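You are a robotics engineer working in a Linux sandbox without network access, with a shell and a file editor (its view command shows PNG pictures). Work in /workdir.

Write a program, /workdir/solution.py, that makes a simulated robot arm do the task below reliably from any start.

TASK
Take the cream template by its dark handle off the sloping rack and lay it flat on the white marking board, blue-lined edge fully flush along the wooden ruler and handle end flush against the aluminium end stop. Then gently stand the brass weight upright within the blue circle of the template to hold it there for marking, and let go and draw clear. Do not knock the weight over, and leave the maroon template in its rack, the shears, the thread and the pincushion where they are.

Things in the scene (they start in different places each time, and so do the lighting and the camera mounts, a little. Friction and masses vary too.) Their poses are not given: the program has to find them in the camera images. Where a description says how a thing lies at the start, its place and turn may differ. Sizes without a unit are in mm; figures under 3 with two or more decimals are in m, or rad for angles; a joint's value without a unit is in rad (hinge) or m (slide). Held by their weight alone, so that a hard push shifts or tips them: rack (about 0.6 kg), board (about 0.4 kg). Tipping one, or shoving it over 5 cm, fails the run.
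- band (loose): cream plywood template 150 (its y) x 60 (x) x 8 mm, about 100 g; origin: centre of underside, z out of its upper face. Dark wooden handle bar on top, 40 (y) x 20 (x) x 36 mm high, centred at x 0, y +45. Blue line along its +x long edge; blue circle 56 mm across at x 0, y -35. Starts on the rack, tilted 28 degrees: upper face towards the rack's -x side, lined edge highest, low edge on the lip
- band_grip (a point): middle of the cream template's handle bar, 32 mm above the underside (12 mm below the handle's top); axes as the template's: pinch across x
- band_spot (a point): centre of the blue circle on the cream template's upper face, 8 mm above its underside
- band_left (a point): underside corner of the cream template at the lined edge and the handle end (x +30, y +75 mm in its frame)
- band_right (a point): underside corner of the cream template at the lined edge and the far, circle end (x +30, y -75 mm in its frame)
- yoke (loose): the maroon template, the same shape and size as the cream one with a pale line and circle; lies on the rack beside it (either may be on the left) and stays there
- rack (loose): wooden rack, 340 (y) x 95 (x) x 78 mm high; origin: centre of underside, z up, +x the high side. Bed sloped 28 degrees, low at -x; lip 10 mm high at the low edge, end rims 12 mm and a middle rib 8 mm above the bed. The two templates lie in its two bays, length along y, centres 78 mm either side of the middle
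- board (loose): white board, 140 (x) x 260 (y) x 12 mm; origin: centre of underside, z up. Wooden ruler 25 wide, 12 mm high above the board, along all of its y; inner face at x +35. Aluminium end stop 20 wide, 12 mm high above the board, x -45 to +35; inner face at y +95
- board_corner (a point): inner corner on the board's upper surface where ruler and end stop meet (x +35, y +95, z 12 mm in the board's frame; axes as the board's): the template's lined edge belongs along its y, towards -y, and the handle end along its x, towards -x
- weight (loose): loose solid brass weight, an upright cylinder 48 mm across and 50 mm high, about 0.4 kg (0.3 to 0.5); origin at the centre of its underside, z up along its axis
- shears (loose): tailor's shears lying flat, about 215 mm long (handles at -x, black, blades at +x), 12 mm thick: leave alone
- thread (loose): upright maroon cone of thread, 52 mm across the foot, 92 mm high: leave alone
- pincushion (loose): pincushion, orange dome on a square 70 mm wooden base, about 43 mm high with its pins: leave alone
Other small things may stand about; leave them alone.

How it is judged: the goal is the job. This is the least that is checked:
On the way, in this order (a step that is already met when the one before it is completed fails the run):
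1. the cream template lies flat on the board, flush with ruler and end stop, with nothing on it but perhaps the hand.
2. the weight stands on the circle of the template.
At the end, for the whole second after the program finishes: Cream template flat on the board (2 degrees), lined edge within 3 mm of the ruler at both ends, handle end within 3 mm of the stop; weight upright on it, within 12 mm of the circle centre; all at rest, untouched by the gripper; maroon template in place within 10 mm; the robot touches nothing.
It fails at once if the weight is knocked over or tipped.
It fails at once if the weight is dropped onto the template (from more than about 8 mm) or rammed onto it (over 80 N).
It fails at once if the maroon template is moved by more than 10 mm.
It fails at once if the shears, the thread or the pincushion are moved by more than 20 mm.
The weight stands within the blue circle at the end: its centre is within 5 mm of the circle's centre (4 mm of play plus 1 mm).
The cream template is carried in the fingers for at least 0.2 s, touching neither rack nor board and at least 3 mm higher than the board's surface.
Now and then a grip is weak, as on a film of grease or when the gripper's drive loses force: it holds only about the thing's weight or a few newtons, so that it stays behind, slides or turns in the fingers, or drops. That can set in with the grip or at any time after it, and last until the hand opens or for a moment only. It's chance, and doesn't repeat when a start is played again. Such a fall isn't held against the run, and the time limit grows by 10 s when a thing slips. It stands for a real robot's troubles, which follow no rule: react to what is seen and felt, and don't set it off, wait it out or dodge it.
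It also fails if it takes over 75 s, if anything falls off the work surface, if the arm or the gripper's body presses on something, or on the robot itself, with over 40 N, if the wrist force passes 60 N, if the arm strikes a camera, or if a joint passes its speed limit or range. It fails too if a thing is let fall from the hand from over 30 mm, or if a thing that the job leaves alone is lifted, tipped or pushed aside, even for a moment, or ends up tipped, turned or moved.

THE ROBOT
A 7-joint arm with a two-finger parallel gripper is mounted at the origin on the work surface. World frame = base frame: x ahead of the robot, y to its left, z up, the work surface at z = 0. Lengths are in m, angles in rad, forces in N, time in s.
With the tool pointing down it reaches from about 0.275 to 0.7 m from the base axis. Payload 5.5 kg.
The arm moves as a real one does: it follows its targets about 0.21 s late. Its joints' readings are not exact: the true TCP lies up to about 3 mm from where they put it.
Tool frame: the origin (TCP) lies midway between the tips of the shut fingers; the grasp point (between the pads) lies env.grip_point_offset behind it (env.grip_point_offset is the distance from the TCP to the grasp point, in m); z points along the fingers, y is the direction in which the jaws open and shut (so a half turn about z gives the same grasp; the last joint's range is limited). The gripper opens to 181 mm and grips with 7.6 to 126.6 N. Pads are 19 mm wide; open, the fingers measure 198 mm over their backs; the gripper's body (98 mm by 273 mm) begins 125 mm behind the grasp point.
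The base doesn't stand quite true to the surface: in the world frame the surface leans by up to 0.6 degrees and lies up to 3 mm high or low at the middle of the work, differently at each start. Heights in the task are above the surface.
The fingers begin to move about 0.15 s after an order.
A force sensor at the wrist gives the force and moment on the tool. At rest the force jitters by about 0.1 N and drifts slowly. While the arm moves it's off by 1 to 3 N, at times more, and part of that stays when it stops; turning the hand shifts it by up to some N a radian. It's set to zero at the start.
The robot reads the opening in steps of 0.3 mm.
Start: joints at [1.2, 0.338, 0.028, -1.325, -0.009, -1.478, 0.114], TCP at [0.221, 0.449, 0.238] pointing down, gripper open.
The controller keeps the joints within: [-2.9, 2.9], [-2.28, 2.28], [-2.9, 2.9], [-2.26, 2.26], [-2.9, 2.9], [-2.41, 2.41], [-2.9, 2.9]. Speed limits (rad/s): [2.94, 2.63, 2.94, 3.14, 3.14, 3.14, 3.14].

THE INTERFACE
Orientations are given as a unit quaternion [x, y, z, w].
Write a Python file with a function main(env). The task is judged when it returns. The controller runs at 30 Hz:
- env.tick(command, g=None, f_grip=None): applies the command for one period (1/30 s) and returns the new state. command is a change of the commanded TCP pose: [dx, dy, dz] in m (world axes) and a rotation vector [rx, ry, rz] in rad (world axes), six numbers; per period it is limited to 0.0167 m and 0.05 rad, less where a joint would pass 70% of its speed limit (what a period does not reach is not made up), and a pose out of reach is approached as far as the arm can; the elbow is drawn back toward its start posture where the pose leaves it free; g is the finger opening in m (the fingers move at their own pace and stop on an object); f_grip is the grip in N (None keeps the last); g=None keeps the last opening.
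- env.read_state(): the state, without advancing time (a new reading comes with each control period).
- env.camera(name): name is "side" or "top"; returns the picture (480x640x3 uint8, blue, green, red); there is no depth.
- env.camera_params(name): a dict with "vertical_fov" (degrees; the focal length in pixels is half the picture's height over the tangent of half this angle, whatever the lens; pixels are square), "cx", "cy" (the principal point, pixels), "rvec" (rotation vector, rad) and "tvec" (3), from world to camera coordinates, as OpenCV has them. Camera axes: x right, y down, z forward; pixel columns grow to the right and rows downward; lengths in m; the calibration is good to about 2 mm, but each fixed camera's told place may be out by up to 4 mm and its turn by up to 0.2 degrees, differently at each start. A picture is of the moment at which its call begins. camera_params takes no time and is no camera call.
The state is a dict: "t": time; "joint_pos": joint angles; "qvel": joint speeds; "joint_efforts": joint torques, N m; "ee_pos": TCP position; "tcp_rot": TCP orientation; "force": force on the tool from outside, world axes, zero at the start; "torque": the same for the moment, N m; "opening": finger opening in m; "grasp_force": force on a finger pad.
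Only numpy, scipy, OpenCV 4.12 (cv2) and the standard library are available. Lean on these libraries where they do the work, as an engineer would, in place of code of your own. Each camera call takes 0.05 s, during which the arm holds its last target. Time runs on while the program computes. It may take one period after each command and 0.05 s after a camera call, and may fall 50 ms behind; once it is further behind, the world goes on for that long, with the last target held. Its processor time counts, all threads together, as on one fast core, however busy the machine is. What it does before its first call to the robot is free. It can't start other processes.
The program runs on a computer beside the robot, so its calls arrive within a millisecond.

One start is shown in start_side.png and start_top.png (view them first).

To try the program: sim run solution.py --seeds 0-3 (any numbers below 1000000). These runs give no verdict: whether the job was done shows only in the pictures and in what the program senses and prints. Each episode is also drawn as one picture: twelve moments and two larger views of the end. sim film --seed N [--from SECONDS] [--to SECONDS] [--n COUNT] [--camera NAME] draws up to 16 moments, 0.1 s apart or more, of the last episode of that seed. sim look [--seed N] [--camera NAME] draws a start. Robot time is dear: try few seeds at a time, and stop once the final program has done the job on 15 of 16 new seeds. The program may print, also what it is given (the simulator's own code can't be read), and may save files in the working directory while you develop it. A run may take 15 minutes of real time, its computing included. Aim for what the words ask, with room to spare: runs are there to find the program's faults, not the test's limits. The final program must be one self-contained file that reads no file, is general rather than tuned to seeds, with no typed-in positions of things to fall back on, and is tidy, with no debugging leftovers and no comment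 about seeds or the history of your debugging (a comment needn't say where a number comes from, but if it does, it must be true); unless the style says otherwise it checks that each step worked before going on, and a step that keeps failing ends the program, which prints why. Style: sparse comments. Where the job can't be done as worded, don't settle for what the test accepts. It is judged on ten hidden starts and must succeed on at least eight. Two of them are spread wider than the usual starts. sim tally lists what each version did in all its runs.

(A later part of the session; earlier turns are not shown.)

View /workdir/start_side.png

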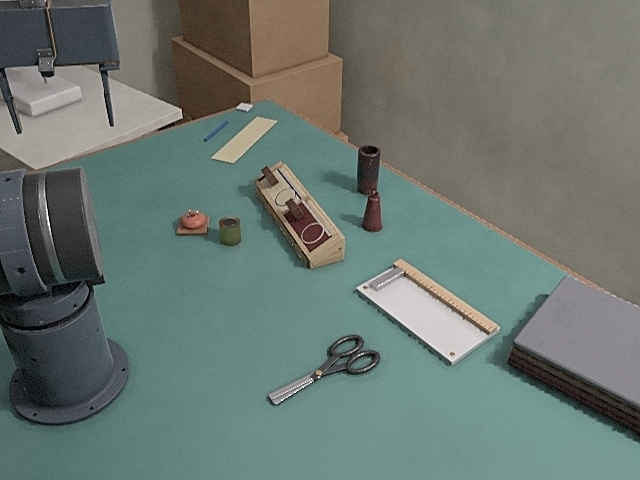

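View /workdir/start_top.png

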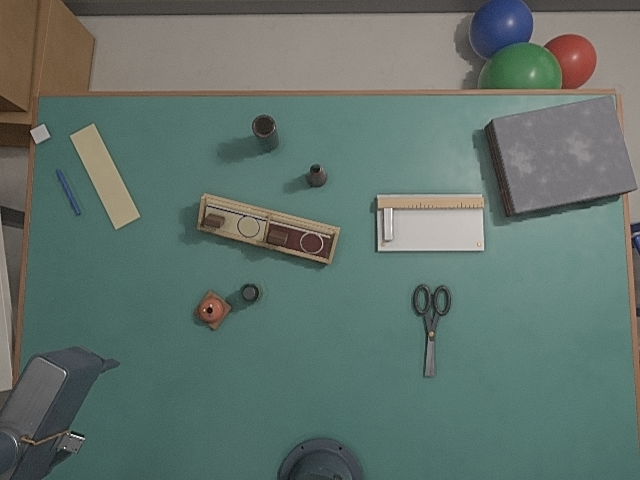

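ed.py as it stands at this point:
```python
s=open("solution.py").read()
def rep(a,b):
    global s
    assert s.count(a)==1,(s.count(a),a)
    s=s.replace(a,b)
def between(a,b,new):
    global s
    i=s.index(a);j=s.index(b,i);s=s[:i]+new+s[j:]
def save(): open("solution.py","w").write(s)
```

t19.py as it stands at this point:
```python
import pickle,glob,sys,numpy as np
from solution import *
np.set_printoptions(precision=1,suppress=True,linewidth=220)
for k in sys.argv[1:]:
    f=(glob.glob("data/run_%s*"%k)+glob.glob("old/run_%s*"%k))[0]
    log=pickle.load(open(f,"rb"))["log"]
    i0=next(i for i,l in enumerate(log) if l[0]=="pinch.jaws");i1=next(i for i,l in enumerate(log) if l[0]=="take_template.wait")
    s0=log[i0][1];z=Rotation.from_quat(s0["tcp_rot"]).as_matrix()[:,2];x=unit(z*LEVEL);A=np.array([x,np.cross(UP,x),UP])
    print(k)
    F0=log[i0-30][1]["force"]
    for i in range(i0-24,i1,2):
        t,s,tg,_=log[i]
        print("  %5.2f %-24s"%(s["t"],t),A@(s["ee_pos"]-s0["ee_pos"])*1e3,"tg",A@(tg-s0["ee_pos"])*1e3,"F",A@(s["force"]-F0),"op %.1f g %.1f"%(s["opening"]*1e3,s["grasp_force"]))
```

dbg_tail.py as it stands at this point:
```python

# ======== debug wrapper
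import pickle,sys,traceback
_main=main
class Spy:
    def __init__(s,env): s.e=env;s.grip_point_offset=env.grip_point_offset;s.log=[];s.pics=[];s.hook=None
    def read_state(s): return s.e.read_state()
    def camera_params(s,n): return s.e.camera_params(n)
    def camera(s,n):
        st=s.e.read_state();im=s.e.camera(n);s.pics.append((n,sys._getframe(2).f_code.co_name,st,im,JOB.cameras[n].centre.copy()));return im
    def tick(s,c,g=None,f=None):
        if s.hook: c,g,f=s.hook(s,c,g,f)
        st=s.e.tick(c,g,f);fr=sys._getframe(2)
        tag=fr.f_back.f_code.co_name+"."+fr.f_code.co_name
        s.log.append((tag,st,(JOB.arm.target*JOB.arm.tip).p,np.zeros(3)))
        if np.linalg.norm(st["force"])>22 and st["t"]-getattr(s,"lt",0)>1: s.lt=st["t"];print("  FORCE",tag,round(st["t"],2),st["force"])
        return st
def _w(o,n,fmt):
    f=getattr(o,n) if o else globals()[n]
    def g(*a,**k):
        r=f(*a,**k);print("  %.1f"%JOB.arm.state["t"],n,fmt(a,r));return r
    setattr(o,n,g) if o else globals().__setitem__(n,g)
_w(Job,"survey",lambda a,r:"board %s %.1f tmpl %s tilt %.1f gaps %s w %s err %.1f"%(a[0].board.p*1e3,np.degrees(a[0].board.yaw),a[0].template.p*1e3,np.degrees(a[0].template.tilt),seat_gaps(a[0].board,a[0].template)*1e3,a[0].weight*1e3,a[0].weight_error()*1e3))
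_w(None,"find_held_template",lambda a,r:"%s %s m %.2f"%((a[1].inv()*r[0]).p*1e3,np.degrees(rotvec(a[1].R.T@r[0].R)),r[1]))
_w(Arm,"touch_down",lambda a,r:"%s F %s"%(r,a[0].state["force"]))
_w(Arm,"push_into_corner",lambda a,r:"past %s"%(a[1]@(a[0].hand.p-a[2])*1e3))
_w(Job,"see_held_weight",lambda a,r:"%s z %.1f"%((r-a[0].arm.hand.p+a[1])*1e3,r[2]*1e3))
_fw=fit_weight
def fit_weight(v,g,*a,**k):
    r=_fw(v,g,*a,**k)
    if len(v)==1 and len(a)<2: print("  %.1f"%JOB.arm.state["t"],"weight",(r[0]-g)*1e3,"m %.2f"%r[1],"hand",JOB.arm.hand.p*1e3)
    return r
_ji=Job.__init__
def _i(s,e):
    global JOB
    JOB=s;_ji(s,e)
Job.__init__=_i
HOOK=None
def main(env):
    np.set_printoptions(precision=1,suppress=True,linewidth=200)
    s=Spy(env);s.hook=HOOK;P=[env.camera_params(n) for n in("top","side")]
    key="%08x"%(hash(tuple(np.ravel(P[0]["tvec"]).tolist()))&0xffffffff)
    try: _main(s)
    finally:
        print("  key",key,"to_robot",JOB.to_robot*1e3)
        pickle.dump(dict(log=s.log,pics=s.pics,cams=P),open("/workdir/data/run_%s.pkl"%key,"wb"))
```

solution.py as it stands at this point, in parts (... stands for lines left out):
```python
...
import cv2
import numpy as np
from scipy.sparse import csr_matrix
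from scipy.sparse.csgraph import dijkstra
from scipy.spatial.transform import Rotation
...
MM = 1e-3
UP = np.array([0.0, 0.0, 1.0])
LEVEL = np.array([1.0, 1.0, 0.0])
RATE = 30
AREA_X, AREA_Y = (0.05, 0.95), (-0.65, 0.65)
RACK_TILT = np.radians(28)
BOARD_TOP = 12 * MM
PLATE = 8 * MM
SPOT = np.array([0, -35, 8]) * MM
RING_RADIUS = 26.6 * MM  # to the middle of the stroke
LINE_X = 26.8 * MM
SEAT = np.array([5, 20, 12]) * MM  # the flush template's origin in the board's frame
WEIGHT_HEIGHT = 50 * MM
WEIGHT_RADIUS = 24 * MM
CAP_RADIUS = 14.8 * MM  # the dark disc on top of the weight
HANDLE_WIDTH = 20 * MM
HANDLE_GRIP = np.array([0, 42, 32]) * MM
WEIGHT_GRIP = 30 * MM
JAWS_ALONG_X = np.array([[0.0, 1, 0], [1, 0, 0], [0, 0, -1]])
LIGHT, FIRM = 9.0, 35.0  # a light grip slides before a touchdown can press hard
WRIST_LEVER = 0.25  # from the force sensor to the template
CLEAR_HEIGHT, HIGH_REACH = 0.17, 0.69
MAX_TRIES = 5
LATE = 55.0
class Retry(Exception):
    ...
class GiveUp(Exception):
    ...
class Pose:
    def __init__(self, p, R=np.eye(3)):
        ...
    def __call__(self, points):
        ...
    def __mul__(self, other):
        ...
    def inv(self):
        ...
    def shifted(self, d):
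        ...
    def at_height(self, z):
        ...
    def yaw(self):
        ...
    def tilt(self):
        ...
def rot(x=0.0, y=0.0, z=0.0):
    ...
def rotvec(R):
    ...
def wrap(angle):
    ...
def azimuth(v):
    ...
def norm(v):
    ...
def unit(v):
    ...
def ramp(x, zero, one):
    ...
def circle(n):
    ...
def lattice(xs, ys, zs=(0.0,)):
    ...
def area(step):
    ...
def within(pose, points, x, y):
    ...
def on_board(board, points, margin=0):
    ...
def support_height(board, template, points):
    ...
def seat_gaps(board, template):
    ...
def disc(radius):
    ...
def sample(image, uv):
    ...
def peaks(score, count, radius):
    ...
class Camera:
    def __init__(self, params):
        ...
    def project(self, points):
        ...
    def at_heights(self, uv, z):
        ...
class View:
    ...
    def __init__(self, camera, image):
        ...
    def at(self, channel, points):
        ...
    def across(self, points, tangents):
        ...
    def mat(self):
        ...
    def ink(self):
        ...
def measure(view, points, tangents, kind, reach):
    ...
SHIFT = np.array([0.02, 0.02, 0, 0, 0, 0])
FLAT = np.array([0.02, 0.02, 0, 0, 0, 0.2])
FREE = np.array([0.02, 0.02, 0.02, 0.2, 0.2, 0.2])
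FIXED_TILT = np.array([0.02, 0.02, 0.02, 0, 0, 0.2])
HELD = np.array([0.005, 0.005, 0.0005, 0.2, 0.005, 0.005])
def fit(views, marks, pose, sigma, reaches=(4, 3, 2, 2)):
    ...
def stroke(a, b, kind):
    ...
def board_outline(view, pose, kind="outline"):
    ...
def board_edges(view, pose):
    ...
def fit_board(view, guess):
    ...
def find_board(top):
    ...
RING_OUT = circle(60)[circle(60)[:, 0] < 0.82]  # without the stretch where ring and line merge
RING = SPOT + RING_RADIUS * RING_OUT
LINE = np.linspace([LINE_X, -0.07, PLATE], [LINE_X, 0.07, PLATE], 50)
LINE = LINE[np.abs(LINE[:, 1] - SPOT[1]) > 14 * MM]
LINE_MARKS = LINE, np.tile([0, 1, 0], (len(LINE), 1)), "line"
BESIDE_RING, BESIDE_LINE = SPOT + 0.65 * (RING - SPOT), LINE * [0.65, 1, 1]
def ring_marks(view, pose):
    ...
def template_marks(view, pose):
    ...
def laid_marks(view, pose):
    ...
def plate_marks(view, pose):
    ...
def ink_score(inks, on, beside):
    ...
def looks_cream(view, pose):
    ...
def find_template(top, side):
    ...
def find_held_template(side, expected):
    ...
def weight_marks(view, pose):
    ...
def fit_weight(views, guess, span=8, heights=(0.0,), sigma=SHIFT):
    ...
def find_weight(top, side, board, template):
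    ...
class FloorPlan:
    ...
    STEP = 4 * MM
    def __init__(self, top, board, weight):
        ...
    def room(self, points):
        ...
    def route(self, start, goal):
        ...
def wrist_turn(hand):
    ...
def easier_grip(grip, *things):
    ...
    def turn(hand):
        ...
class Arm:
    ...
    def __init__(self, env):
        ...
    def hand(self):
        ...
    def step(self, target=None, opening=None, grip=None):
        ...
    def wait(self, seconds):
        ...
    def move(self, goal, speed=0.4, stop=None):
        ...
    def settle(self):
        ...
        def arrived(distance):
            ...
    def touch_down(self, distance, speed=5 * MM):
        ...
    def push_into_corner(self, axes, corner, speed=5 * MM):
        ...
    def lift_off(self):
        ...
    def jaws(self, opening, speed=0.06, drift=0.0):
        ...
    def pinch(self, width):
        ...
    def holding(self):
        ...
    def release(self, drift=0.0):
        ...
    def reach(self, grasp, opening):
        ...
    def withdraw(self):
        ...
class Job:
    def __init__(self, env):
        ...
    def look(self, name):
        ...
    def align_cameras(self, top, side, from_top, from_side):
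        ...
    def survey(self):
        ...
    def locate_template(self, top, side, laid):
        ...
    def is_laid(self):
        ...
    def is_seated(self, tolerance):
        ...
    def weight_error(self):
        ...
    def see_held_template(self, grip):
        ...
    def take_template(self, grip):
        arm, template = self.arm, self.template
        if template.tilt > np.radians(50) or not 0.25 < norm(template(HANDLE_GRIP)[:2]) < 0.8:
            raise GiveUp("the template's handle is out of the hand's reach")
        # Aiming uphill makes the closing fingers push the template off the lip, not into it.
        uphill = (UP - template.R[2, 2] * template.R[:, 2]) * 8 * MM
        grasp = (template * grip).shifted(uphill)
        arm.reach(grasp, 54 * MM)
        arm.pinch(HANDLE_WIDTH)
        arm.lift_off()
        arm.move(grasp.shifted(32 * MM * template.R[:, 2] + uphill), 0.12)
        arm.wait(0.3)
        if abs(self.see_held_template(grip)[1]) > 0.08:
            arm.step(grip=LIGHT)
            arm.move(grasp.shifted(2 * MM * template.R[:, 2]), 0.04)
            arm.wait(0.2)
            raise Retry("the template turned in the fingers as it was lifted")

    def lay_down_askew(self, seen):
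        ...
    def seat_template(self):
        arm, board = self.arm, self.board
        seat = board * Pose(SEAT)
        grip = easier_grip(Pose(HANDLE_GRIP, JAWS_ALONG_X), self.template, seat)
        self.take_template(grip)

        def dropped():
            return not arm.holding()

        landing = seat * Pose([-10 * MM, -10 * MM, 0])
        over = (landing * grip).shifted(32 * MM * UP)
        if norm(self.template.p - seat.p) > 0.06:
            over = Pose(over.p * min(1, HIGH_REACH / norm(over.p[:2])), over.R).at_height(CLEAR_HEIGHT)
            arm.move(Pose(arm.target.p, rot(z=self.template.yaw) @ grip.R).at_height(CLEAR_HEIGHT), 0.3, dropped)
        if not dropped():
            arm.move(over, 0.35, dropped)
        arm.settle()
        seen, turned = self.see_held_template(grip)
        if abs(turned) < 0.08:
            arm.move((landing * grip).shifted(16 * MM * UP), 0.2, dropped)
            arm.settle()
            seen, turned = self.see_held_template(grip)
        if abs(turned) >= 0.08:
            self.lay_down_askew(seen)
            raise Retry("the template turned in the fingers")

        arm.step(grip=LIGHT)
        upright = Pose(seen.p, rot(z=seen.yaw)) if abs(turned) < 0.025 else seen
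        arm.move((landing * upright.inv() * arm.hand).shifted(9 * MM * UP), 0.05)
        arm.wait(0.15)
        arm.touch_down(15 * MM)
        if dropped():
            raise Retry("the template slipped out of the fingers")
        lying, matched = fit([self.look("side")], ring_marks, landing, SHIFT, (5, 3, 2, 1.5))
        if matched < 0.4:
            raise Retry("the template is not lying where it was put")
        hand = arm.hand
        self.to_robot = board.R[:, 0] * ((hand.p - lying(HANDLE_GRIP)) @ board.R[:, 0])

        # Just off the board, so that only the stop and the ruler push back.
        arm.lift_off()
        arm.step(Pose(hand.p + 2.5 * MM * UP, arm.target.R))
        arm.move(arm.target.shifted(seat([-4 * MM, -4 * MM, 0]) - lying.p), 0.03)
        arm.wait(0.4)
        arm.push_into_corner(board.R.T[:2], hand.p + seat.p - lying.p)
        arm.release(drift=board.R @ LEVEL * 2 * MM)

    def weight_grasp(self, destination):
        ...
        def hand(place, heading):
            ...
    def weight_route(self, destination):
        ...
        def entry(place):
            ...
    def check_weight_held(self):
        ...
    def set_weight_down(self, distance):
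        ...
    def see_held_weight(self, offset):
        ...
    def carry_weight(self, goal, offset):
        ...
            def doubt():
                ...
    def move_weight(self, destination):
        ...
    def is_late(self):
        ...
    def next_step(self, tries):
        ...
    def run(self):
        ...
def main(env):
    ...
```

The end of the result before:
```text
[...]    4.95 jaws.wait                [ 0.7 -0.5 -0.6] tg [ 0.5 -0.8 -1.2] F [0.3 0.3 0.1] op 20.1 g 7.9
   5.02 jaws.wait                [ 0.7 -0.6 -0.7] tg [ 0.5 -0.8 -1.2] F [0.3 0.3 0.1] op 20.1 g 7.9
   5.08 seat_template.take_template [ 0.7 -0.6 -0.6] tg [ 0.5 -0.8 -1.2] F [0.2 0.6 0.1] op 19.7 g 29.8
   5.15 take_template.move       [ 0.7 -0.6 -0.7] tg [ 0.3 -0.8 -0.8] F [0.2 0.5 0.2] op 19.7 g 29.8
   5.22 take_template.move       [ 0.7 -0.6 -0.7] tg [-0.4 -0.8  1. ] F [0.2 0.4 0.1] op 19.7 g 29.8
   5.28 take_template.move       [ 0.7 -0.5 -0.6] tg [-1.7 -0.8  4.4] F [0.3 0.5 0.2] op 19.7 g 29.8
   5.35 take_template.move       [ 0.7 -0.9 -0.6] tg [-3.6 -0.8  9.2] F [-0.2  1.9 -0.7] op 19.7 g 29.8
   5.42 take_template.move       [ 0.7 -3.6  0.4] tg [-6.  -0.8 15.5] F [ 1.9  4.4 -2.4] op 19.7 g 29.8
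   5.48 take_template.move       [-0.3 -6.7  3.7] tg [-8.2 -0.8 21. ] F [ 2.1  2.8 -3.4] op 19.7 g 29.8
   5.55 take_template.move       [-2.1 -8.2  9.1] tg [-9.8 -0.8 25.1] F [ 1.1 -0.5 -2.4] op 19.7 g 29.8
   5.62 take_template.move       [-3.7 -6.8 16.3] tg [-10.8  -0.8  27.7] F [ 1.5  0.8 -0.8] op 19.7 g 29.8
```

```bash
cd /workdir && cp solution.py sol_v20.py && cat > e22.py <<'EOF'
from ed import *
import ed
rep('''        arm.lift_off()
        arm.move(grasp.shifted(32 * MM * template.R[:, 2] + uphill), 0.12)
''','''        arm.lift_off()
        # Slowly at first, or the hand strays sideways and nudges the rack.
        arm.move(grasp.shifted(14 * MM * template.R[:, 2] + uphill), 0.018)
        arm.move(grasp.shifted(32 * MM * template.R[:, 2] + uphill), 0.1)
''')
ed.save()
EOF
python3 e22.py
cat > short_tail.py <<'EOF'

_tt=Job.take_template
def _t(s,g):
    _tt(s,g);raise GiveUp("short")
Job.take_template=_t
EOF
cat solution.py dbg_tail.py short_tail.py > sh_new.py
mv data/run_* old/
for s in 47 12 27 7; do sim run sh_new.py --seeds $s > o$s.txt 2>&1 & done; wait; for s in 47 12 27 7; do grep -v drawn o$s.txt; done; sim tally | tail -3; python3 t19.py $(ls data/run_* | cut -c10-13) | grep -E "^[0-9a-f]{4}$|take_template|jaws.wait"
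```

```text
seed 47: ran (8.08 s, 0.5 s of it while the program computed)
  peaks (forces smoothed over 0.04 s; joint_speed as a share of its limit): {'wrist_N': 2.96, 'joint_speed': 0.17}
  printed:
      0.0 survey board [ 641.3 -175.7   -0. ] 9.1 tmpl [595.1 143.7  41.4] tilt 28.0 gaps [ -42.    64.6 -261.6 -299.2] w [399.4 201.7  -1.1] err 197.7
      6.7 find_held_template [ 0.5 -2.  -2.9] [ 4.4 -0.   0. ] m 0.87
    Stopped: short
      key 73f3610f to_robot [0. 0. 0.]
1 run
seed 12: ran (8.77 s, 0.53 s of it while the program computed)
  peaks (forces smoothed over 0.04 s; joint_speed as a share of its limit): {'wrist_N': 2.28, 'joint_speed': 0.26}
  printed:
      0.0 survey board [515.2 257.8  -0. ] -8.4 tmpl [ 574.3 -188.    48.5] tilt 28.0 gaps [-144.7  -80.6  470.9  448.2] w [466.3  56.2   1.5] err 289.4
      7.4 find_held_template [-3.  -1.2 -0. ] [ 0.5 -0.  -0. ] m 1.00
    Stopped: short
      key e61f429b to_robot [0. 0. 0.]
1 run
seed 27: ran (8.53 s, 0.52 s of it while the program computed)
  peaks (forces smoothed over 0.04 s; joint_speed as a share of its limit): {'wrist_N': 2.49, 'joint_speed': 0.26}
  printed:
      0.0 survey board [570.8 242.8   0. ] -7.5 tmpl [598.2 -87.4  41.8] tilt 28.0 gaps [-83.6 -37.9 355.3 339.3] w [433.9 179.7  -0.5] err 334.7
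      7.2 find_held_template [-2.9 -3.2  2.8] [ 0.4  0.  -0.2] m 0.93
    Stopped: short
      key df89857f to_robot [0. 0. 0.]
1 run
seed 7: ran (8.47 s, 0.49 s of it while the program computed)
  peaks (forces smoothed over 0.04 s; joint_speed as a share of its limit): {'wrist_N': 2.61, 'joint_speed': 0.29}
  printed:
      0.0 survey board [502.2 283.    0. ] 8.1 tmpl [ 587.2 -115.3   41.8] tilt 28.0 gaps [-50.5  18.  446.8 422.5] w [442.8 -16.1  -1.2] err 190.9
      7.1 find_held_template [-2.  -1.5 -0. ] [ 2.9  0.  -0. ] m 0.99
    Stopped: short
      key d85397ca to_robot [0. 0. 0.]
1 run
version 20, solution.py: 4 runs, on seeds 100-103; peak wrist force 23 N, highest fall 0 mm, largest shift of a thing to be left alone 2 mm
version 21, sh_new.py: 4 runs, on seeds 7,12,27,47; peak wrist force 3 N, highest fall 0 mm, largest shift of a thing to be left alone 4 mm
The program as it stands hasn't run.
73f3
   4.73 jaws.wait                [ 0.7 -0.6 -0.7] tg [ 0.5 -0.8 -1.2] F [0.7 0.4 0.2] op 25.5 g 0.0
   4.80 jaws.wait                [ 0.6 -0.6 -0.7] tg [ 0.5 -0.8 -1.2] F [-0.3  0.4 -0.2] op 21.8 g 0.4
   4.87 jaws.wait                [ 0.6 -0.6 -0.7] tg [ 0.5 -0.8 -1.2] F [0.3 0.4 0.2] op 20.1 g 8.9
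   4.93 jaws.wait                [ 0.7 -0.5 -0.7] tg [ 0.5 -0.8 -1.2] F [0.3 0.4 0.2] op 20.1 g 8.9
   5.00 take_template.lift_off   [ 0.7 -0.6 -0.7] tg [ 0.5 -0.8 -1.2] F [0.2 0.4 0.2] op 20.1 g 8.9
   5.07 take_template.lift_off   [ 0.7 -0.6 -0.7] tg [ 0.5 -0.8  4.6] F [0.2 0.3 0.2] op 20.1 g 8.9
   5.13 take_template.lift_off   [ 0.6 -0.6 -0.7] tg [ 0.5 -0.8  5.3] F [ 0.4  1.6 -0.3] op 20.1 g 8.9
   5.20 take_template.lift_off   [ 0.7 -2.  -0.5] tg [ 0.5 -0.8  5.9] F [ 0.7  3.3 -1.3] op 20.1 g 8.9
   5.27 take_template.lift_off   [ 1.  -3.9  0.4] tg [ 0.5 -0.8  6.5] F [ 0.2  2.9 -1.4] op 20.1 g 9.0
   5.33 take_template.move       [ 1.3 -4.8  1.9] tg [ 0.5 -0.8  6.8] F [ 0.2  2.5 -1.9] op 19.7 g 35.0
   5.40 take_template.move       [ 1.7 -4.8  3.9] tg [ 0.4 -0.8  7. ] F [ 1.3  0.8 -0.7] op 19.7 g 35.0
   5.47 take_template.move       [ 1.9 -4.   5.6] tg [ 0.2 -0.8  7.4] F [ 1.1  1.2 -1. ] op 19.7 g 35.0
   5.53 take_template.move       [ 2.  -3.1  6.9] tg [-0.2 -0.8  8. ] F [ 1.1  0.5 -1.4] op 19.7 g 35.0
   5.60 take_template.move       [ 2.  -2.8  7.8] tg [-0.6 -0.8  8.9] F [ 1.1  0.7 -1.6] op 19.7 g 35.0
   5.67 take_template.move       [ 2.  -2.9  8.5] tg [-1.1 -0.8  9.9] F [ 1.   0.4 -1. ] op 20.1 g 14.9
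   5.73 take_template.move       [ 2.1 -3.1  9.4] tg [-1.7 -0.8 10.9] F [ 1.1  0.4 -1.1] op 20.1 g 11.2
   5.80 take_template.move       [ 1.7 -3.1 10.2] tg [-2.1 -0.8 11.7] F [ 1.   0.2 -1. ] op 20.1 g 11.1
   5.87 take_template.move       [ 1.1 -2.7 11. ] tg [-2.5 -0.8 12.4] F [ 0.9  0.4 -1.3] op 20.1 g 11.0
   5.93 take_template.move       [ 0.6 -2.5 11.8] tg [-2.7 -0.8 12.8] F [ 0.7  0.1 -1.5] op 19.7 g 35.0
   6.00 take_template.move       [-0.1 -2.1 12.5] tg [-2.8 -0.8 12.9] F [ 0.6  0.5 -1.7] op 19.7 g 35.0
   6.07 take_template.move       [-0.9 -1.7 13. ] tg [-3.2 -0.8 13.8] F [ 0.6  0.3 -1.1] op 19.7 g 35.0
   6.13 take_template.move       [-1.7 -1.4 13.4] tg [-4.3 -0.8 15.9] F [ 1.1  0.4 -1.7] op 19.7 g 35.0
   6.20 take_template.move       [-2.6 -1.4 14.2] tg [-6.1 -0.8 19.1] F [ 1.2 -0.1 -1.6] op 19.7 g 35.0
   6.27 take_template.move       [-3.8 -1.4 15.8] tg [-7.9 -0.8 22.6] F [ 1.2  0.3 -1.2] op 19.7 g 35.0
   6.33 take_template.move       [-5.3 -1.2 18.3] tg [-9.7 -0.8 25.9] F [ 0.4  0.1 -1.8] op 19.7 g 35.0
   6.40 take_template.move       [-7.  -0.8 21.5] tg [-10.8  -0.8  27.9] F [ 0.4  0.3 -0.8] op 19.7 g 35.0
d853
   5.16 jaws.wait                [ 2.  -0.8  0.9] tg [ 0.8 -2.  -0.1] F [ 0.1  0.2 -1.1] op 25.5 g 0.3
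   5.22 jaws.wait                [ 1.6 -1.   0.7] tg [ 0.8 -2.  -0.1] F [-0.1  0.6 -1. ] op 21.8 g 0.4
   5.29 jaws.wait                [ 1.4 -1.2  0.5] tg [ 0.8 -2.  -0.1] F [ 0.1  0.1 -0.5] op 20.1 g 8.9
   5.36 jaws.wait                [ 1.4 -1.2  0.5] tg [ 0.8 -2.  -0.1] F [ 0.3  0.8 -0.8] op 20.1 g 8.9
   5.42 take_template.lift_off   [ 1.3 -1.3  0.5] tg [ 0.8 -2.  -0.1] F [ 0.4  1.2 -0.8] op 20.1 g 8.9
   5.49 take_template.lift_off   [ 1.  -1.5  0.5] tg [ 0.8 -2.   5.8] F [ 0.3  2.7 -1.1] op 20.1 g 8.9
   5.56 take_template.lift_off   [ 0.2 -2.1  0.7] tg [ 0.8 -2.   6.5] F [-0.2  2.  -2.4] op 20.1 g 9.0
   5.62 take_template.lift_off   [-0.1 -2.4  1.3] tg [ 0.8 -2.   7.1] F [ 0.7  1.7 -2.9] op 20.1 g 9.0
   5.69 take_template.move       [ 0.  -2.5  2.8] tg [ 0.8 -2.   7.4] F [ 1.2  1.2 -2.8] op 19.7 g 35.0
   5.76 take_template.move       [ 0.2 -2.5  4.5] tg [ 0.7 -2.   7.6] F [ 0.4 -0.1 -1.6] op 19.7 g 35.0
   5.83 take_template.move       [ 0.5 -2.4  6. ] tg [ 0.6 -2.   8. ] F [ 0.1 -0.7 -1.2] op 19.7 g 35.0
   5.89 take_template.move       [ 0.6 -2.3  7.1] tg [ 0.2 -2.   8.6] F [ 0.7  0.1 -1.6] op 19.7 g 35.0
   5.96 take_template.move       [ 0.5 -2.2  7.8] tg [-0.2 -2.   9.4] F [ 0.5 -0.4 -1.9] op 19.7 g 35.0
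   6.03 take_template.move       [ 0.2 -2.1  8.4] tg [-0.7 -2.  10.4] F [ 0.8 -0.1 -1.7] op 19.7 g 35.0
   6.09 take_template.move       [-0.2 -2.   9.2] tg [-1.2 -2.  11.4] F [ 0.7 -0.3 -2. ] op 19.7 g 35.0
   6.16 take_template.move       [-0.6 -1.9 10.2] tg [-1.6 -2.  12.4] F [ 0.8  0.  -1.8] op 19.7 g 35.0
   6.22 take_template.move       [-0.9 -1.9 11.2] tg [-2.  -2.  13.1] F [ 0.2  0.  -1.7] op 19.7 g 35.0
   6.29 take_template.move       [-1.3 -1.8 12.3] tg [-2.3 -2.  13.6] F [ 0.1 -0.3 -1.3] op 19.7 g 35.0
   6.36 take_template.move       [-1.6 -1.7 13.2] tg [-2.4 -2.  13.9] F [ 0.3  0.1 -1.2] op 19.7 g 35.0
   6.42 take_template.move       [-1.8 -1.6 13.8] tg [-2.6 -2.  14.3] F [ 0.6 -0.  -1.4] op 19.7 g 35.0
   6.49 take_template.move       [-2.1 -1.6 14.2] tg [-3.4 -2.  15.7] F [ 0.7  0.2 -1.4] op 19.7 g 35.0
   6.56 take_template.move       [-2.7 -1.7 14.6] tg [-4.8 -2.  18.4] F [ 0.7  0.1 -1.6] op 19.7 g 35.0
   6.62 take_template.move       [-3.6 -1.9 15.7] tg [-6.7 -2.  21.9] F [ 1.7 -0.6 -1.2] op 19.7 g 35.0
   6.69 take_template.move       [-4.9 -2.  17.7] tg [-8.5 -2.  25.5] F [ 1.  -0.  -2.4] op 19.7 g 35.0
   6.76 take_template.move       [-6.3 -2.  20.7] tg [-9.9 -1.9 28.1] F [ 1.2 -1.1 -2.1] op 19.7 g 35.0
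   6.83 take_template.move       [-7.6 -1.8 24.2] tg [-10.7  -1.9  29.6] F [ 0.8 -1.  -1.8] op 19.7 g 35.0
df89
   5.25 jaws.wait                [0.5 0.8 0.4] tg [ 0.2  0.  -0.2] F [-0.7  0.3  0.6] op 25.5 g 0.0
   5.32 jaws.wait                [0.5 0.9 0.4] tg [ 0.2  0.  -0.2] F [-1.4  0.8  0.1] op 21.8 g 0.4
   5.38 jaws.wait                [0.6 0.9 0.4] tg [ 0.2  0.  -0.2] F [-1.9  0.2  1.4] op 20.1 g 8.9
   5.45 jaws.wait                [0.6 0.9 0.4] tg [ 0.2  0.  -0.2] F [-2.4  0.4  1.1] op 20.1 g 8.9
   5.52 take_template.lift_off   [0.7 0.9 0.4] tg [ 0.2  0.  -0.2] F [-2.   0.1  0.8] op 20.1 g 8.9
   5.58 take_template.lift_off   [0.8 1.  0.7] tg [0.2 0.  5.7] F [-0.5  0.6  0.3] op 20.1 g 8.9
   5.65 take_template.lift_off   [0.4 0.4 1. ] tg [0.2 0.  6.3] F [-1.   2.6 -0.5] op 20.1 g 8.9
   5.72 take_template.move       [0.1 0.3 1.6] tg [0.2 0.  6.6] F [-0.9  2.4 -0.9] op 19.7 g 34.7
   5.78 take_template.move       [-0.   0.3  2.8] tg [0.2 0.  6.8] F [-0.6  1.8 -1. ] op 19.7 g 34.7
   5.85 take_template.move       [0.  0.3 4.3] tg [-0.   0.   7.2] F [-0.3  1.5 -0.8] op 19.7 g 34.8
   5.92 take_template.move       [0.1 0.2 5.7] tg [-0.3  0.   7.8] F [-0.8  1.8 -0.8] op 19.7 g 34.7
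   5.98 take_template.move       [0.  0.2 6.8] tg [-0.7  0.   8.7] F [-0.7  2.  -0.6] op 19.7 g 34.7
   6.05 take_template.move       [-0.2  0.2  7.7] tg [-1.2  0.   9.8] F [-0.4  1.3 -0.9] op 19.7 g 34.7
   6.12 take_template.move       [-0.6  0.2  8.5] tg [-1.6  0.  10.8] F [-0.6  1.3 -0.5] op 19.7 g 34.7
   6.18 take_template.move       [-1.1 -0.   9.4] tg [-2.1  0.  11.8] F [-0.4 -0.3 -0.9] op 19.7 g 34.8
   6.25 take_template.move       [-1.5 -0.2 10.5] tg [-2.5  0.  12.7] F [-0.3 -0.1 -0.5] op 19.7 g 34.8
   6.32 take_template.move       [-1.8 -0.  11.6] tg [-2.8  0.  13.3] F [-0.1  0.3 -0.2] op 19.7 g 34.8
   6.38 take_template.move       [-2.1  0.1 12.6] tg [-3.   0.  13.7] F [-0.8  0.  -0.5] op 19.7 g 34.8
   6.45 take_template.move       [-2.4  0.3 13.4] tg [-3.   0.  13.9] F [-0.8  0.2 -0.9] op 19.7 g 34.8
   6.52 take_template.move       [-2.7  0.4 13.9] tg [-3.5  0.  14.8] F [-0.7  0.2 -0.5] op 19.7 g 34.8
   6.58 take_template.move       [-3.   0.3 14.3] tg [-4.6  0.  16.9] F [-0.9  0.1 -0.6] op 19.7 g 34.8
   6.65 take_template.move       [-3.7  0.1 15. ] tg [-6.3  0.  20.1] F [-1.2 -0.  -0.9] op 19.7 g 34.8
   6.72 take_template.move       [-4.8 -0.2 16.5] tg [-8.2  0.  23.6] F [-0.6  0.  -1.2] op 19.7 g 34.8
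   6.78 take_template.move       [-6.1 -0.2 19.1] tg [-9.9  0.1 26.9] F [-0.6 -0.5 -1.2] op 19.7 g 34.8
   6.85 take_template.move       [-7.5  0.  22.4] tg [-11.    0.1  28.9] F [-1.  -0.3 -1. ] op 19.7 g 34.8
e61f
   5.49 jaws.wait                [1.2 0.1 0.9] tg [ 0.8 -0.7  0.3] F [ 0.6 -0.2 -0.1] op 25.5 g 0.0
   5.56 jaws.wait                [1.2 0.1 1. ] tg [ 0.8 -0.7  0.3] F [0.3 0.3 0.4] op 21.8 g 0.6
   5.62 jaws.wait                [1.2 0.2 1. ] tg [ 0.8 -0.7  0.3] F [-1.  -0.4  1.2] op 20.1 g 9.0
   5.69 jaws.wait                [1.3 0.2 1. ] tg [ 0.8 -0.7  0.3] F [-0.8 -0.4  0.5] op 20.1 g 9.0
   5.76 take_template.lift_off   [1.3 0.2 1. ] tg [ 0.8 -0.7  0.3] F [-0.8 -0.4  0.4] op 20.1 g 9.0
   5.83 take_template.lift_off   [1.3 0.1 1.2] tg [ 0.8 -0.7  6.3] F [ 1.   0.4 -0.6] op 20.1 g 9.0
   5.89 take_template.lift_off   [ 0.7 -0.7  1.4] tg [ 0.8 -0.7  6.9] F [ 1.2  1.2 -1.2] op 20.1 g 8.9
   5.96 take_template.lift_off   [ 0.4 -0.9  2. ] tg [ 0.8 -0.7  7.6] F [ 0.9  1.4 -1.7] op 19.7 g 35.0
   6.03 take_template.move       [ 0.4 -0.8  3.4] tg [ 0.8 -0.7  7.6] F [ 0.6  0.8 -1.8] op 19.7 g 35.0
   6.09 take_template.move       [ 0.5 -0.8  5. ] tg [ 0.7 -0.7  7.9] F [ 1.2 -0.2 -0.3] op 19.7 g 35.0
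   6.16 take_template.move       [ 0.6 -0.8  6.4] tg [ 0.4 -0.7  8.4] F [ 0.8 -0.3 -0.8] op 19.7 g 35.0
   6.22 take_template.move       [ 0.6 -0.7  7.5] tg [ 0.  -0.7  9.2] F [ 0.3 -0.  -1. ] op 19.7 g 35.0
   6.29 take_template.move       [ 0.4 -0.6  8.3] tg [-0.4 -0.7 10.2] F [ 0.3 -0.2 -1.2] op 19.7 g 35.0
   6.36 take_template.move       [ 0.  -0.6  9. ] tg [-0.9 -0.7 11.3] F [ 1.2  0.1 -1.6] op 19.7 g 35.0
   6.42 take_template.move       [-0.4 -0.6  9.9] tg [-1.4 -0.7 12.3] F [ 1.3 -0.2 -2.1] op 19.7 g 35.0
   6.49 take_template.move       [-0.8 -0.5 11. ] tg [-1.8 -0.7 13.2] F [ 1.5 -0.  -1.7] op 19.7 g 35.0
   6.56 take_template.move       [-1.2 -0.5 12.1] tg [-2.2 -0.7 13.9] F [ 0.5 -0.4 -1.6] op 19.7 g 35.0
   6.62 take_template.move       [-1.5 -0.3 13.1] tg [-2.4 -0.7 14.3] F [ 1.2 -0.2 -1.3] op 19.7 g 35.0
   6.69 take_template.move       [-1.8 -0.3 13.9] tg [-2.4 -0.7 14.5] F [ 0.9 -0.2 -0.6] op 19.7 g 35.0
   6.76 take_template.move       [-2.1 -0.2 14.5] tg [-2.9 -0.7 15.3] F [ 1.1  0.2 -0.7] op 19.7 g 35.0
   6.83 take_template.move       [-2.4 -0.3 14.9] tg [-4.  -0.7 17.4] F [ 0.9  0.1 -1.3] op 19.7 g 35.0
   6.89 take_template.move       [-3.1 -0.6 15.6] tg [-5.7 -0.7 20.6] F [ 1.   0.5 -1.8] op 19.7 g 35.0
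   6.96 take_template.move       [-4.2 -0.8 17.1] tg [-7.6 -0.7 24.2] F [ 0.7  1.3 -1.7] op 19.7 g 35.0
   7.03 take_template.move       [-5.5 -0.9 19.6] tg [-9.3 -0.7 27.4] F [ 1.3  0.3 -1.6] op 19.7 g 35.0
   7.09 take_template.move       [-7.  -0.6 22.9] tg [-10.4  -0.6  29.5] F [ 1.5  1.  -1.1] op 19.7 g 35.0
```

```bash
cd /workdir && cat > mkv.py <<'EOF'
import sys
s=open("solution.py").read()
a=s.index("        arm.lift_off()\n        # Slowly");b=s.index("        arm.move(grasp.shifted(32 * MM")
for name,gain,speed in (("A",0,8),("B",1.0,10),("C",0,5)):
    new=f'''        start, way, h0 = arm.target, 14 * MM * template.R[:, 2] + uphill, arm.hand.p
        for u in np.linspace(0, 1, int(14 / {speed} * RATE)):
            stray = (arm.hand.p - h0) @ template.R[:, 1] * template.R[:, 1]
            arm.step(start.shifted(u * way - {gain} * stray), grip=FIRM if arm.hand.p[2] > h0[2] + MM else None)
'''
    open(f"sh_{name}.py","w").write(s[:a]+new+s[b:]+open("dbg_tail.py").read().replace('data/run_%s.pkl"%key',f'data/run_{name}%s.pkl"%key')+open("short_tail.py").read())
EOF
python3 mkv.py; for v in A B C; do sim run sh_$v.py --seeds 47 > o$v.txt 2>&1 & done; wait; sim tally | tail -4; python3 t19.py A B C | grep -E "^[A-C]$|take_template"
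```

```text
version 22, sh_B.py: 1 runs, on seeds 47; peak wrist force 3 N, highest fall 0 mm, largest shift of a thing to be left alone 3 mm
version 23, sh_C.py: 1 runs, on seeds 47; peak wrist force 3 N, highest fall 0 mm, largest shift of a thing to be left alone 3 mm
version 24, sh_A.py: 1 runs, on seeds 47; peak wrist force 3 N, highest fall 0 mm, largest shift of a thing to be left alone 3 mm
The program as it stands hasn't run.
A
   5.03 _t.take_template         [ 0.7 -0.5 -0.7] tg [ 0.5 -0.8 -1.2] F [ 0.4  0.4 -0.3] op 20.1 g 8.9
   5.09 _t.take_template         [ 0.7 -0.6 -0.7] tg [ 0.4 -0.8 -0.9] F [ 0.4  0.4 -0.4] op 20.1 g 8.9
   5.16 _t.take_template         [ 0.7 -0.5 -0.7] tg [ 0.3 -0.8 -0.4] F [ 0.4  0.4 -0.4] op 20.1 g 8.9
   5.22 _t.take_template         [ 0.7 -0.6 -0.7] tg [ 0.2 -0.8  0.2] F [ 0.4  0.4 -0.4] op 20.1 g 8.9
   5.29 _t.take_template         [ 0.7 -0.5 -0.7] tg [ 0.  -0.8  0.7] F [ 0.4  0.4 -0.3] op 20.1 g 8.9
   5.36 _t.take_template         [ 0.7 -0.5 -0.6] tg [-0.1 -0.8  1.3] F [ 0.3  0.5 -0.4] op 20.1 g 8.9
   5.42 _t.take_template         [ 0.7 -0.6 -0.7] tg [-0.2 -0.8  1.8] F [ 0.5  0.6 -0.3] op 20.1 g 8.9
   5.49 _t.take_template         [ 0.7 -1.  -0.6] tg [-0.4 -0.8  2.4] F [ 0.4  3.6 -1.2] op 20.1 g 8.9
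   5.56 _t.take_template         [ 0.7 -1.8 -0.6] tg [-0.5 -0.8  2.9] F [ 0.1  3.1 -1.5] op 20.1 g 8.9
   5.62 _t.take_template         [ 0.7 -2.7 -0.4] tg [-0.6 -0.8  3.5] F [ 0.5  3.2 -2. ] op 20.1 g 8.9
   5.69 _t.take_template         [ 0.5 -3.3  0.2] tg [-0.7 -0.8  4.1] F [ 0.6  3.  -2.5] op 20.1 g 9.0
   5.76 _t.take_template         [ 0.4 -3.6  1.3] tg [-0.9 -0.8  4.6] F [ 1.8  2.8 -2.1] op 19.7 g 35.0
   5.83 _t.take_template         [ 0.4 -3.8  2.4] tg [-1.  -0.8  5.2] F [ 1.1  3.1 -2.5] op 19.7 g 35.0
   5.89 _t.take_template         [ 0.3 -4.1  3.3] tg [-1.1 -0.8  5.7] F [ 1.2  2.9 -2.5] op 19.7 g 35.0
   5.96 _t.take_template         [ 0.5 -4.   4.3] tg [-1.2 -0.8  6.3] F [ 0.8  0.8 -2. ] op 19.7 g 35.0
   6.03 _t.take_template         [ 0.5 -3.6  5.4] tg [-1.4 -0.8  6.8] F [ 1.1  0.5 -2.2] op 19.7 g 35.0
   6.09 _t.take_template         [ 0.3 -2.9  6.2] tg [-1.5 -0.8  7.4] F [ 0.9  0.5 -1.8] op 19.7 g 35.0
   6.16 _t.take_template         [ 0.  -2.4  7. ] tg [-1.6 -0.8  7.9] F [ 0.9  0.2 -2.1] op 19.7 g 35.0
   6.22 _t.take_template         [-0.2 -2.1  7.7] tg [-1.8 -0.8  8.5] F [ 0.9  0.  -2. ] op 19.7 g 35.0
   6.29 _t.take_template         [-0.3 -1.9  8.4] tg [-1.9 -0.8  9. ] F [ 1.   0.5 -1.9] op 19.7 g 35.0
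   6.36 _t.take_template         [-0.4 -1.8  9.1] tg [-2.  -0.8  9.6] F [ 0.8  0.3 -2. ] op 19.7 g 35.0
   6.42 _t.take_template         [-0.5 -1.7  9.7] tg [-2.1 -0.8 10.2] F [ 0.9  0.2 -1.9] op 19.7 g 35.0
   6.49 _t.take_template         [-0.5 -1.7 10.4] tg [-2.3 -0.8 10.7] F [ 0.9 -0.1 -1.9] op 19.7 g 35.0
   6.56 _t.take_template         [-0.5 -1.8 11. ] tg [-2.4 -0.8 11.3] F [ 1.2  0.6 -2.3] op 19.7 g 35.0
   6.62 _t.take_template         [-0.7 -1.8 11.6] tg [-2.5 -0.8 11.8] F [ 1.3  0.7 -1.9] op 19.7 g 35.0
   6.69 _t.take_template         [-1.2 -1.4 11.9] tg [-2.6 -0.8 12.4] F [ 0.9  0.8 -1.7] op 19.7 g 35.0
   6.76 take_template.move       [-1.9 -1.  12.2] tg [-2.8 -0.8 12.9] F [ 0.9  0.3 -2. ] op 19.7 g 35.0
   6.83 take_template.move       [-2.3 -0.8 12.7] tg [-3.2 -0.8 13.8] F [ 0.8  0.4 -2.2] op 19.7 g 35.0
   6.89 take_template.move       [-2.6 -0.8 13.2] tg [-4.3 -0.8 15.9] F [ 1.   0.1 -2.1] op 19.7 g 35.0
   6.96 take_template.move       [-3.1 -1.  14.2] tg [-6.1 -0.8 19.1] F [ 1.6  0.8 -2. ] op 19.7 g 35.0
   7.03 take_template.move       [-4.1 -1.2 15.9] tg [-7.9 -0.8 22.6] F [ 1.5  1.  -2.3] op 19.7 g 35.0
   7.09 take_template.move       [-5.4 -1.1 18.4] tg [-9.7 -0.8 25.9] F [ 1.9  0.8 -2. ] op 19.7 g 35.0
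   7.16 take_template.move       [-7.1 -0.7 21.6] tg [-10.8  -0.8  27.9] F [ 1.7  0.3 -2.1] op 19.7 g 35.0
B
   5.03 _t.take_template         [ 0.7 -0.5 -0.7] tg [ 0.5 -0.8 -1.2] F [ 0.4  0.4 -0.3] op 20.1 g 8.9
   5.09 _t.take_template         [ 0.7 -0.6 -0.7] tg [ 0.4 -0.8 -0.9] F [ 0.4  0.4 -0.4] op 20.1 g 8.9
   5.16 _t.take_template         [ 0.7 -0.5 -0.7] tg [ 0.2 -0.8 -0.2] F [ 0.4  0.4 -0.3] op 20.1 g 8.9
   5.22 _t.take_template         [ 0.7 -0.6 -0.7] tg [ 0.1 -0.8  0.5] F [ 0.4  0.4 -0.4] op 20.1 g 8.9
   5.29 _t.take_template         [ 0.7 -0.5 -0.7] tg [-0.1 -0.8  1.2] F [ 0.4  0.4 -0.3] op 20.1 g 8.9
   5.36 _t.take_template         [ 0.7 -0.5 -0.6] tg [-0.2 -0.8  1.9] F [ 0.3  0.5 -0.4] op 20.1 g 8.9
   5.42 _t.take_template         [ 0.6 -0.7 -0.7] tg [-0.4 -0.8  2.6] F [ 0.3  1.8 -0.8] op 20.1 g 8.9
   5.49 _t.take_template         [ 0.7 -1.5 -0.6] tg [-0.6 -0.7  3.3] F [ 0.9  3.9 -1.6] op 20.1 g 8.9
   5.56 _t.take_template         [ 0.7 -2.7 -0.4] tg [-0.7  0.1  4. ] F [ 0.2  2.7 -2.2] op 20.1 g 8.9
   5.62 _t.take_template         [ 0.7 -3.8  0.2] tg [-0.9  1.3  4.7] F [ 0.7  3.7 -2. ] op 20.1 g 9.0
   5.69 _t.take_template         [ 0.6 -4.6  1.1] tg [-1.   2.3  5.3] F [ 1.1  1.8 -2.7] op 19.7 g 35.0
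   5.76 _t.take_template         [ 1.  -3.9  3. ] tg [-1.2  3.1  6. ] F [ 1.9  0.4 -1.4] op 19.7 g 35.0
   5.83 _t.take_template         [ 1.6 -2.1  5. ] tg [-1.3  2.4  6.7] F [ 1.   1.2 -1.8] op 19.7 g 35.0
   5.89 _t.take_template         [ 1.9 -0.9  6.5] tg [-1.5  0.6  7.4] F [ 1.2  1.1 -1.6] op 19.7 g 35.0
   5.96 _t.take_template         [ 1.9 -0.7  7.4] tg [-1.7 -0.6  8.1] F [ 0.8  0.5 -2.1] op 19.7 g 35.0
   6.03 _t.take_template         [ 1.6 -0.1  8.6] tg [-1.8 -0.7  8.8] F [ 1.1  0.6 -2.3] op 19.7 g 35.0
   6.09 _t.take_template         [1.1 0.7 9.7] tg [-2.  -1.3  9.5] F [ 0.9  0.4 -1.9] op 19.7 g 35.0
   6.16 _t.take_template         [ 0.6  1.5 10.9] tg [-2.1 -2.1 10.2] F [ 0.9  0.1 -2.1] op 19.7 g 35.0
   6.22 _t.take_template         [ 0.   2.2 12. ] tg [-2.3 -2.8 10.9] F [ 1.1  0.6 -1.6] op 19.7 g 35.0
   6.29 _t.take_template         [-0.7  1.7 12.3] tg [-2.5 -3.5 11.5] F [ 1.1  0.8 -1.7] op 19.7 g 35.0
   6.36 _t.take_template         [-1.6  0.1 12.2] tg [-2.6 -3.  12.2] F [ 0.7  0.2 -2.1] op 19.7 g 35.0
   6.42 take_template.move       [-2.2 -1.1 12.3] tg [-2.8 -1.5 12.9] F [ 0.7 -0.  -1.9] op 19.7 g 35.0
   6.49 take_template.move       [-2.3 -1.8 12.8] tg [-3.2 -1.4 13.8] F [ 1.   0.  -1.8] op 19.7 g 35.0
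   6.56 take_template.move       [-2.4 -2.7 13. ] tg [-4.3 -1.4 15.9] F [ 1.4  0.8 -2.4] op 19.7 g 35.0
   6.62 take_template.move       [-3.  -3.8 13.4] tg [-6.1 -1.2 19.1] F [ 1.5  1.1 -2.1] op 19.7 g 35.0
   6.69 take_template.move       [-4.3 -4.6 14.4] tg [-7.9 -1.1 22.6] F [ 1.1  1.1 -1.7] op 19.7 g 35.0
   6.76 take_template.move       [-6.2 -5.3 16.2] tg [-9.7 -0.9 25.9] F [ 0.7 -0.4 -2.8] op 19.7 g 35.0
   6.83 take_template.move       [-7.8 -4.7 19.4] tg [-10.8  -0.8  27.9] F [ 0.5 -0.1 -2.5] op 19.7 g 35.0
C
   5.02 _t.take_template         [ 0.7 -0.5 -0.7] tg [ 0.5 -0.8 -1.2] F [0.4 0.4 0. ] op 20.1 g 8.9
   5.08 _t.take_template         [ 0.7 -0.6 -0.7] tg [ 0.4 -0.8 -1. ] F [ 0.5  0.5 -0. ] op 20.1 g 8.9
   5.15 _t.take_template         [ 0.7 -0.5 -0.7] tg [ 0.4 -0.8 -0.7] F [0.4 0.4 0.1] op 20.1 g 8.9
   5.22 _t.take_template         [ 0.7 -0.6 -0.7] tg [ 0.3 -0.8 -0.4] F [ 0.4  0.3 -0. ] op 20.1 g 8.9
   5.28 _t.take_template         [ 0.7 -0.5 -0.7] tg [ 0.2 -0.8 -0. ] F [0.5 0.4 0.1] op 20.1 g 8.9
   5.35 _t.take_template         [ 0.7 -0.5 -0.6] tg [ 0.1 -0.8  0.3] F [ 0.5  0.4 -0. ] op 20.1 g 8.9
   5.42 _t.take_template         [ 0.7 -0.6 -0.6] tg [ 0.  -0.8  0.7] F [-0.1  1.4 -0.1] op 20.1 g 8.9
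   5.48 _t.take_template         [ 1.  -0.8 -0.5] tg [-0.  -0.8  1. ] F [-0.2  0.9 -0.1] op 20.1 g 8.9
   5.55 _t.take_template         [ 1.  -0.8 -0.5] tg [-0.1 -0.8  1.3] F [-0.4  0.9  0.1] op 20.1 g 8.9
   5.62 _t.take_template         [ 1.  -1.2 -0.5] tg [-0.2 -0.8  1.7] F [ 0.4  3.4 -0.9] op 20.1 g 8.9
   5.68 _t.take_template         [ 1.1 -2.  -0.4] tg [-0.3 -0.8  2. ] F [ 1.   3.1 -1. ] op 20.1 g 8.9
   5.75 _t.take_template         [ 1.  -2.7 -0.5] tg [-0.3 -0.8  2.4] F [ 1.   3.1 -1.5] op 20.1 g 8.9
   5.82 _t.take_template         [ 0.7 -3.2 -0.2] tg [-0.4 -0.8  2.7] F [ 0.6  2.8 -1.9] op 20.1 g 9.0
   5.88 _t.take_template         [ 0.7 -3.4  0.5] tg [-0.5 -0.8  3. ] F [ 0.9  2.4 -1.9] op 20.1 g 9.0
   5.95 _t.take_template         [ 0.7 -3.4  1.4] tg [-0.6 -0.8  3.4] F [ 1.1  2.8 -2.1] op 19.7 g 35.0
   6.02 _t.take_template         [ 0.7 -3.5  2.1] tg [-0.7 -0.8  3.7] F [ 1.   2.8 -2.3] op 19.7 g 35.0
   6.08 _t.take_template         [ 0.6 -3.7  2.6] tg [-0.7 -0.8  4.1] F [ 0.8  2.5 -2. ] op 19.7 g 35.0
   6.15 _t.take_template         [ 0.7 -3.7  3.2] tg [-0.8 -0.8  4.4] F [ 1.3  0.8 -1.9] op 19.7 g 35.0
   6.22 _t.take_template         [ 0.6 -3.3  3.9] tg [-0.9 -0.8  4.8] F [ 1.  -0.1 -1.6] op 19.7 g 35.0
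   6.28 _t.take_template         [ 0.4 -2.7  4.5] tg [-1.  -0.8  5.1] F [ 1.   0.5 -1.3] op 19.7 g 35.0
   6.35 _t.take_template         [ 0.3 -2.2  5.1] tg [-1.1 -0.8  5.4] F [ 1.1  0.4 -1.4] op 19.7 g 35.0
   6.42 _t.take_template         [ 0.1 -1.9  5.5] tg [-1.1 -0.8  5.8] F [ 1.   0.1 -1.4] op 19.7 g 35.0
   6.48 _t.take_template         [ 0.  -1.7  6. ] tg [-1.2 -0.8  6.1] F [ 0.8  0.1 -1.5] op 19.7 g 35.0
   6.55 _t.take_template         [-0.  -1.6  6.4] tg [-1.3 -0.8  6.5] F [ 1.1  0.2 -1.7] op 19.7 g 35.0
   6.62 _t.take_template         [-0.1 -1.6  6.8] tg [-1.4 -0.8  6.8] F [ 1.2  0.6 -1.9] op 19.7 g 35.0
   6.68 _t.take_template         [-0.1 -1.5  7.3] tg [-1.4 -0.8  7.1] F [ 1.   0.3 -1.3] op 19.7 g 35.0
   6.75 _t.take_template         [-0.1 -1.5  7.6] tg [-1.5 -0.8  7.5] F [ 0.9  0.3 -1.6] op 19.7 g 35.0
   6.82 _t.take_template         [-0.2 -1.5  8. ] tg [-1.6 -0.8  7.8] F [ 1.1  0.1 -1.6] op 19.7 g 35.0
   6.88 _t.take_template         [-0.6 -1.2  8.1] tg [-1.7 -0.8  8.2] F [ 1.1  0.5 -1.5] op 19.7 g 35.0
   6.95 _t.take_template         [-1.2 -0.9  8.3] tg [-1.8 -0.8  8.5] F [ 1.3  0.6 -1.3] op 19.7 g 35.0
   7.02 _t.take_template         [-1.5 -0.7  8.5] tg [-1.8 -0.8  8.8] F [ 1.   0.6 -1.3] op 19.7 g 35.0
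   7.08 _t.take_template         [-1.6 -0.6  8.8] tg [-1.9 -0.8  9.2] F [ 1.3  0.6 -1.3] op 19.7 g 35.0
   7.15 _t.take_template         [-1.7 -0.6  9.2] tg [-2.  -0.8  9.5] F [ 1.3  0.3 -1.3] op 19.7 g 35.0
   7.22 _t.take_template         [-1.8 -0.6  9.5] tg [-2.1 -0.8  9.9] F [ 1.4  0.5 -1.3] op 19.7 g 35.0
   7.28 _t.take_template         [-1.9 -0.6  9.8] tg [-2.1 -0.8 10.2] F [ 1.3  0.4 -1.1] op 19.7 g 35.0
   7.35 _t.take_template         [-2.  -0.6 10.1] tg [-2.2 -0.8 10.5] F [ 1.3  0.3 -1.3] op 19.7 g 35.0
   7.42 _t.take_template         [-2.1 -0.6 10.5] tg [-2.3 -0.8 10.9] F [ 1.4  0.4 -1.3] op 19.7 g 35.0
   7.48 _t.take_template         [-2.2 -0.6 10.8] tg [-2.4 -0.8 11.2] F [ 1.5  0.6 -1.6] op 19.7 g 35.0
   7.55 _t.take_template         [-2.2 -0.5 11.1] tg [-2.5 -0.8 11.6] F [ 1.1  0.4 -1.6] op 19.7 g 35.0
   7.62 _t.take_template         [-2.3 -0.5 11.5] tg [-2.5 -0.8 11.9] F [ 1.1  0.5 -1.3] op 19.7 g 35.0
   7.68 _t.take_template         [-2.4 -0.5 11.8] tg [-2.6 -0.8 12.2] F [ 1.4  0.7 -1. ] op 19.7 g 35.0
   7.75 _t.take_template         [-2.5 -0.5 12.2] tg [-2.7 -0.8 12.6] F [ 1.3  0.6 -1.4] op 19.7 g 35.0
   7.82 take_template.move       [-2.6 -0.5 12.5] tg [-2.8 -0.8 12.9] F [ 1.1  0.3 -1.6] op 19.7 g 35.0
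   7.88 take_template.move       [-2.7 -0.5 12.8] tg [-3.2 -0.8 13.8] F [ 1.1  0.4 -1.5] op 19.7 g 35.0
   7.95 take_template.move       [-2.8 -0.7 13.3] tg [-4.3 -0.8 15.9] F [ 1.1  0.2 -1.9] op 19.7 g 35.0
   8.02 take_template.move       [-3.3 -0.9 14.2] tg [-6.1 -0.8 19.1] F [ 1.6  0.4 -1.7] op 19.7 g 35.0
   8.08 take_template.move       [-4.2 -1.1 15.8] tg [-7.9 -0.8 22.6] F [ 2.2  0.1 -1.7] op 19.7 g 35.0
   8.15 take_template.move       [-5.6 -1.  18.4] tg [-9.7 -0.8 25.9] F [ 0.9  1.1 -2.9] op 19.7 g 35.0
   8.22 take_template.move       [-7.2 -0.7 21.6] tg [-10.8  -0.8  27.9] F [ 1.2 -0.2 -2.1] op 19.7 g 35.0
```

```bash
cd /workdir && cat > e23.py <<'EOF'
from ed import *
import ed
between('''        arm.lift_off()
        # Slowly at first''','''        arm.move(grasp.shifted(32 * MM''','''        # Slowly at first, or the hand strays sideways and nudges the rack.
        clear, z = grasp.shifted(14 * MM * template.R[:, 2] + uphill), arm.hand.p[2]
        arm.move(clear, 0.008, stop=lambda: arm.hand.p[2] > z + 0.5 * MM)
        arm.step(grip=FIRM)
        arm.move(clear, 0.018)
''')
ed.save()
EOF
python3 e23.py; sed -n '/def take_template/,/def lay_down/p' solution.py; for s in 104 105 106 107; do sim run solution.py --seeds $s > o$s.txt 2>&1 & done; wait; for s in 104 105 106 107; do cat o$s.txt; done; sim tally | tail -1
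```

```text
    def take_template(self, grip):
        arm, template = self.arm, self.template
        if template.tilt > np.radians(50) or not 0.25 < norm(template(HANDLE_GRIP)[:2]) < 0.8:
            raise GiveUp("the template's handle is out of the hand's reach")
        # Aiming uphill makes the closing fingers push the template off the lip, not into it.
        uphill = (UP - template.R[2, 2] * template.R[:, 2]) * 8 * MM
        grasp = (template * grip).shifted(uphill)
        arm.reach(grasp, 54 * MM)
        arm.pinch(HANDLE_WIDTH)
        # Slowly at first, or the hand strays sideways and nudges the rack.
        clear, z = grasp.shifted(14 * MM * template.R[:, 2] + uphill), arm.hand.p[2]
        arm.move(clear, 0.008, stop=lambda: arm.hand.p[2] > z + 0.5 * MM)
        arm.step(grip=FIRM)
        arm.move(clear, 0.018)
        arm.move(grasp.shifted(32 * MM * template.R[:, 2] + uphill), 0.1)
        arm.wait(0.3)
        if abs(self.see_held_template(grip)[1]) > 0.08:
            arm.step(grip=LIGHT)
            arm.move(grasp.shifted(2 * MM * template.R[:, 2]), 0.04)
            arm.wait(0.2)
            raise Retry("the template turned in the fingers as it was lifted")

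    def lay_down_askew(self, seen):
seed 104: ran (39.74 s, 1.29 s of it while the program computed)
  peaks (forces smoothed over 0.04 s; joint_speed as a share of its limit): {'wrist_N': 19.17, 'joint_speed': 0.44}
  printed:
    Done: gaps at ruler and stop [ 0.  -0.6 -0.2  0.1] mm, weight 1.2 mm off centre
seed 104 drawn, picture: /workdir/pics/film_109_104.png
1 run
seed 105: ran (41.55 s, 1.27 s of it while the program computed)
  peaks (forces smoothed over 0.04 s; joint_speed as a share of its limit): {'wrist_N': 20.11, 'joint_speed': 0.53}
  printed:
    Done: gaps at ruler and stop [-0.5 -1.2 -0.3 -0. ] mm, weight 0.8 mm off centre
seed 105 drawn, picture: /workdir/pics/film_107_105.png
1 run
seed 106: ran (35.47 s, 1.25 s of it while the program computed)
  peaks (forces smoothed over 0.04 s; joint_speed as a share of its limit): {'wrist_N': 20.56, 'joint_speed': 0.52}
  printed:
    Done: gaps at ruler and stop [-0.5 -0.5 -0.1 -0.1] mm, weight 0.9 mm off centre
seed 106 drawn, picture: /workdir/pics/film_106_106.png
1 run
seed 107: ran (42.97 s, 1.27 s of it while the program computed)
  peaks (forces smoothed over 0.04 s; joint_speed as a share of its limit): {'wrist_N': 19.95, 'joint_speed': 0.53}
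  printed:
    Done: gaps at ruler and stop [-0.4 -0.7  0.   0.2] mm, weight 0.7 mm off centre
seed 107 drawn, picture: /workdir/pics/film_108_107.png
1 run
version 25, solution.py as it stands: 4 runs, on seeds 104-107; peak wrist force 21 N, highest fall 1 mm, largest shift of a thing to be left alone 4 mm
```

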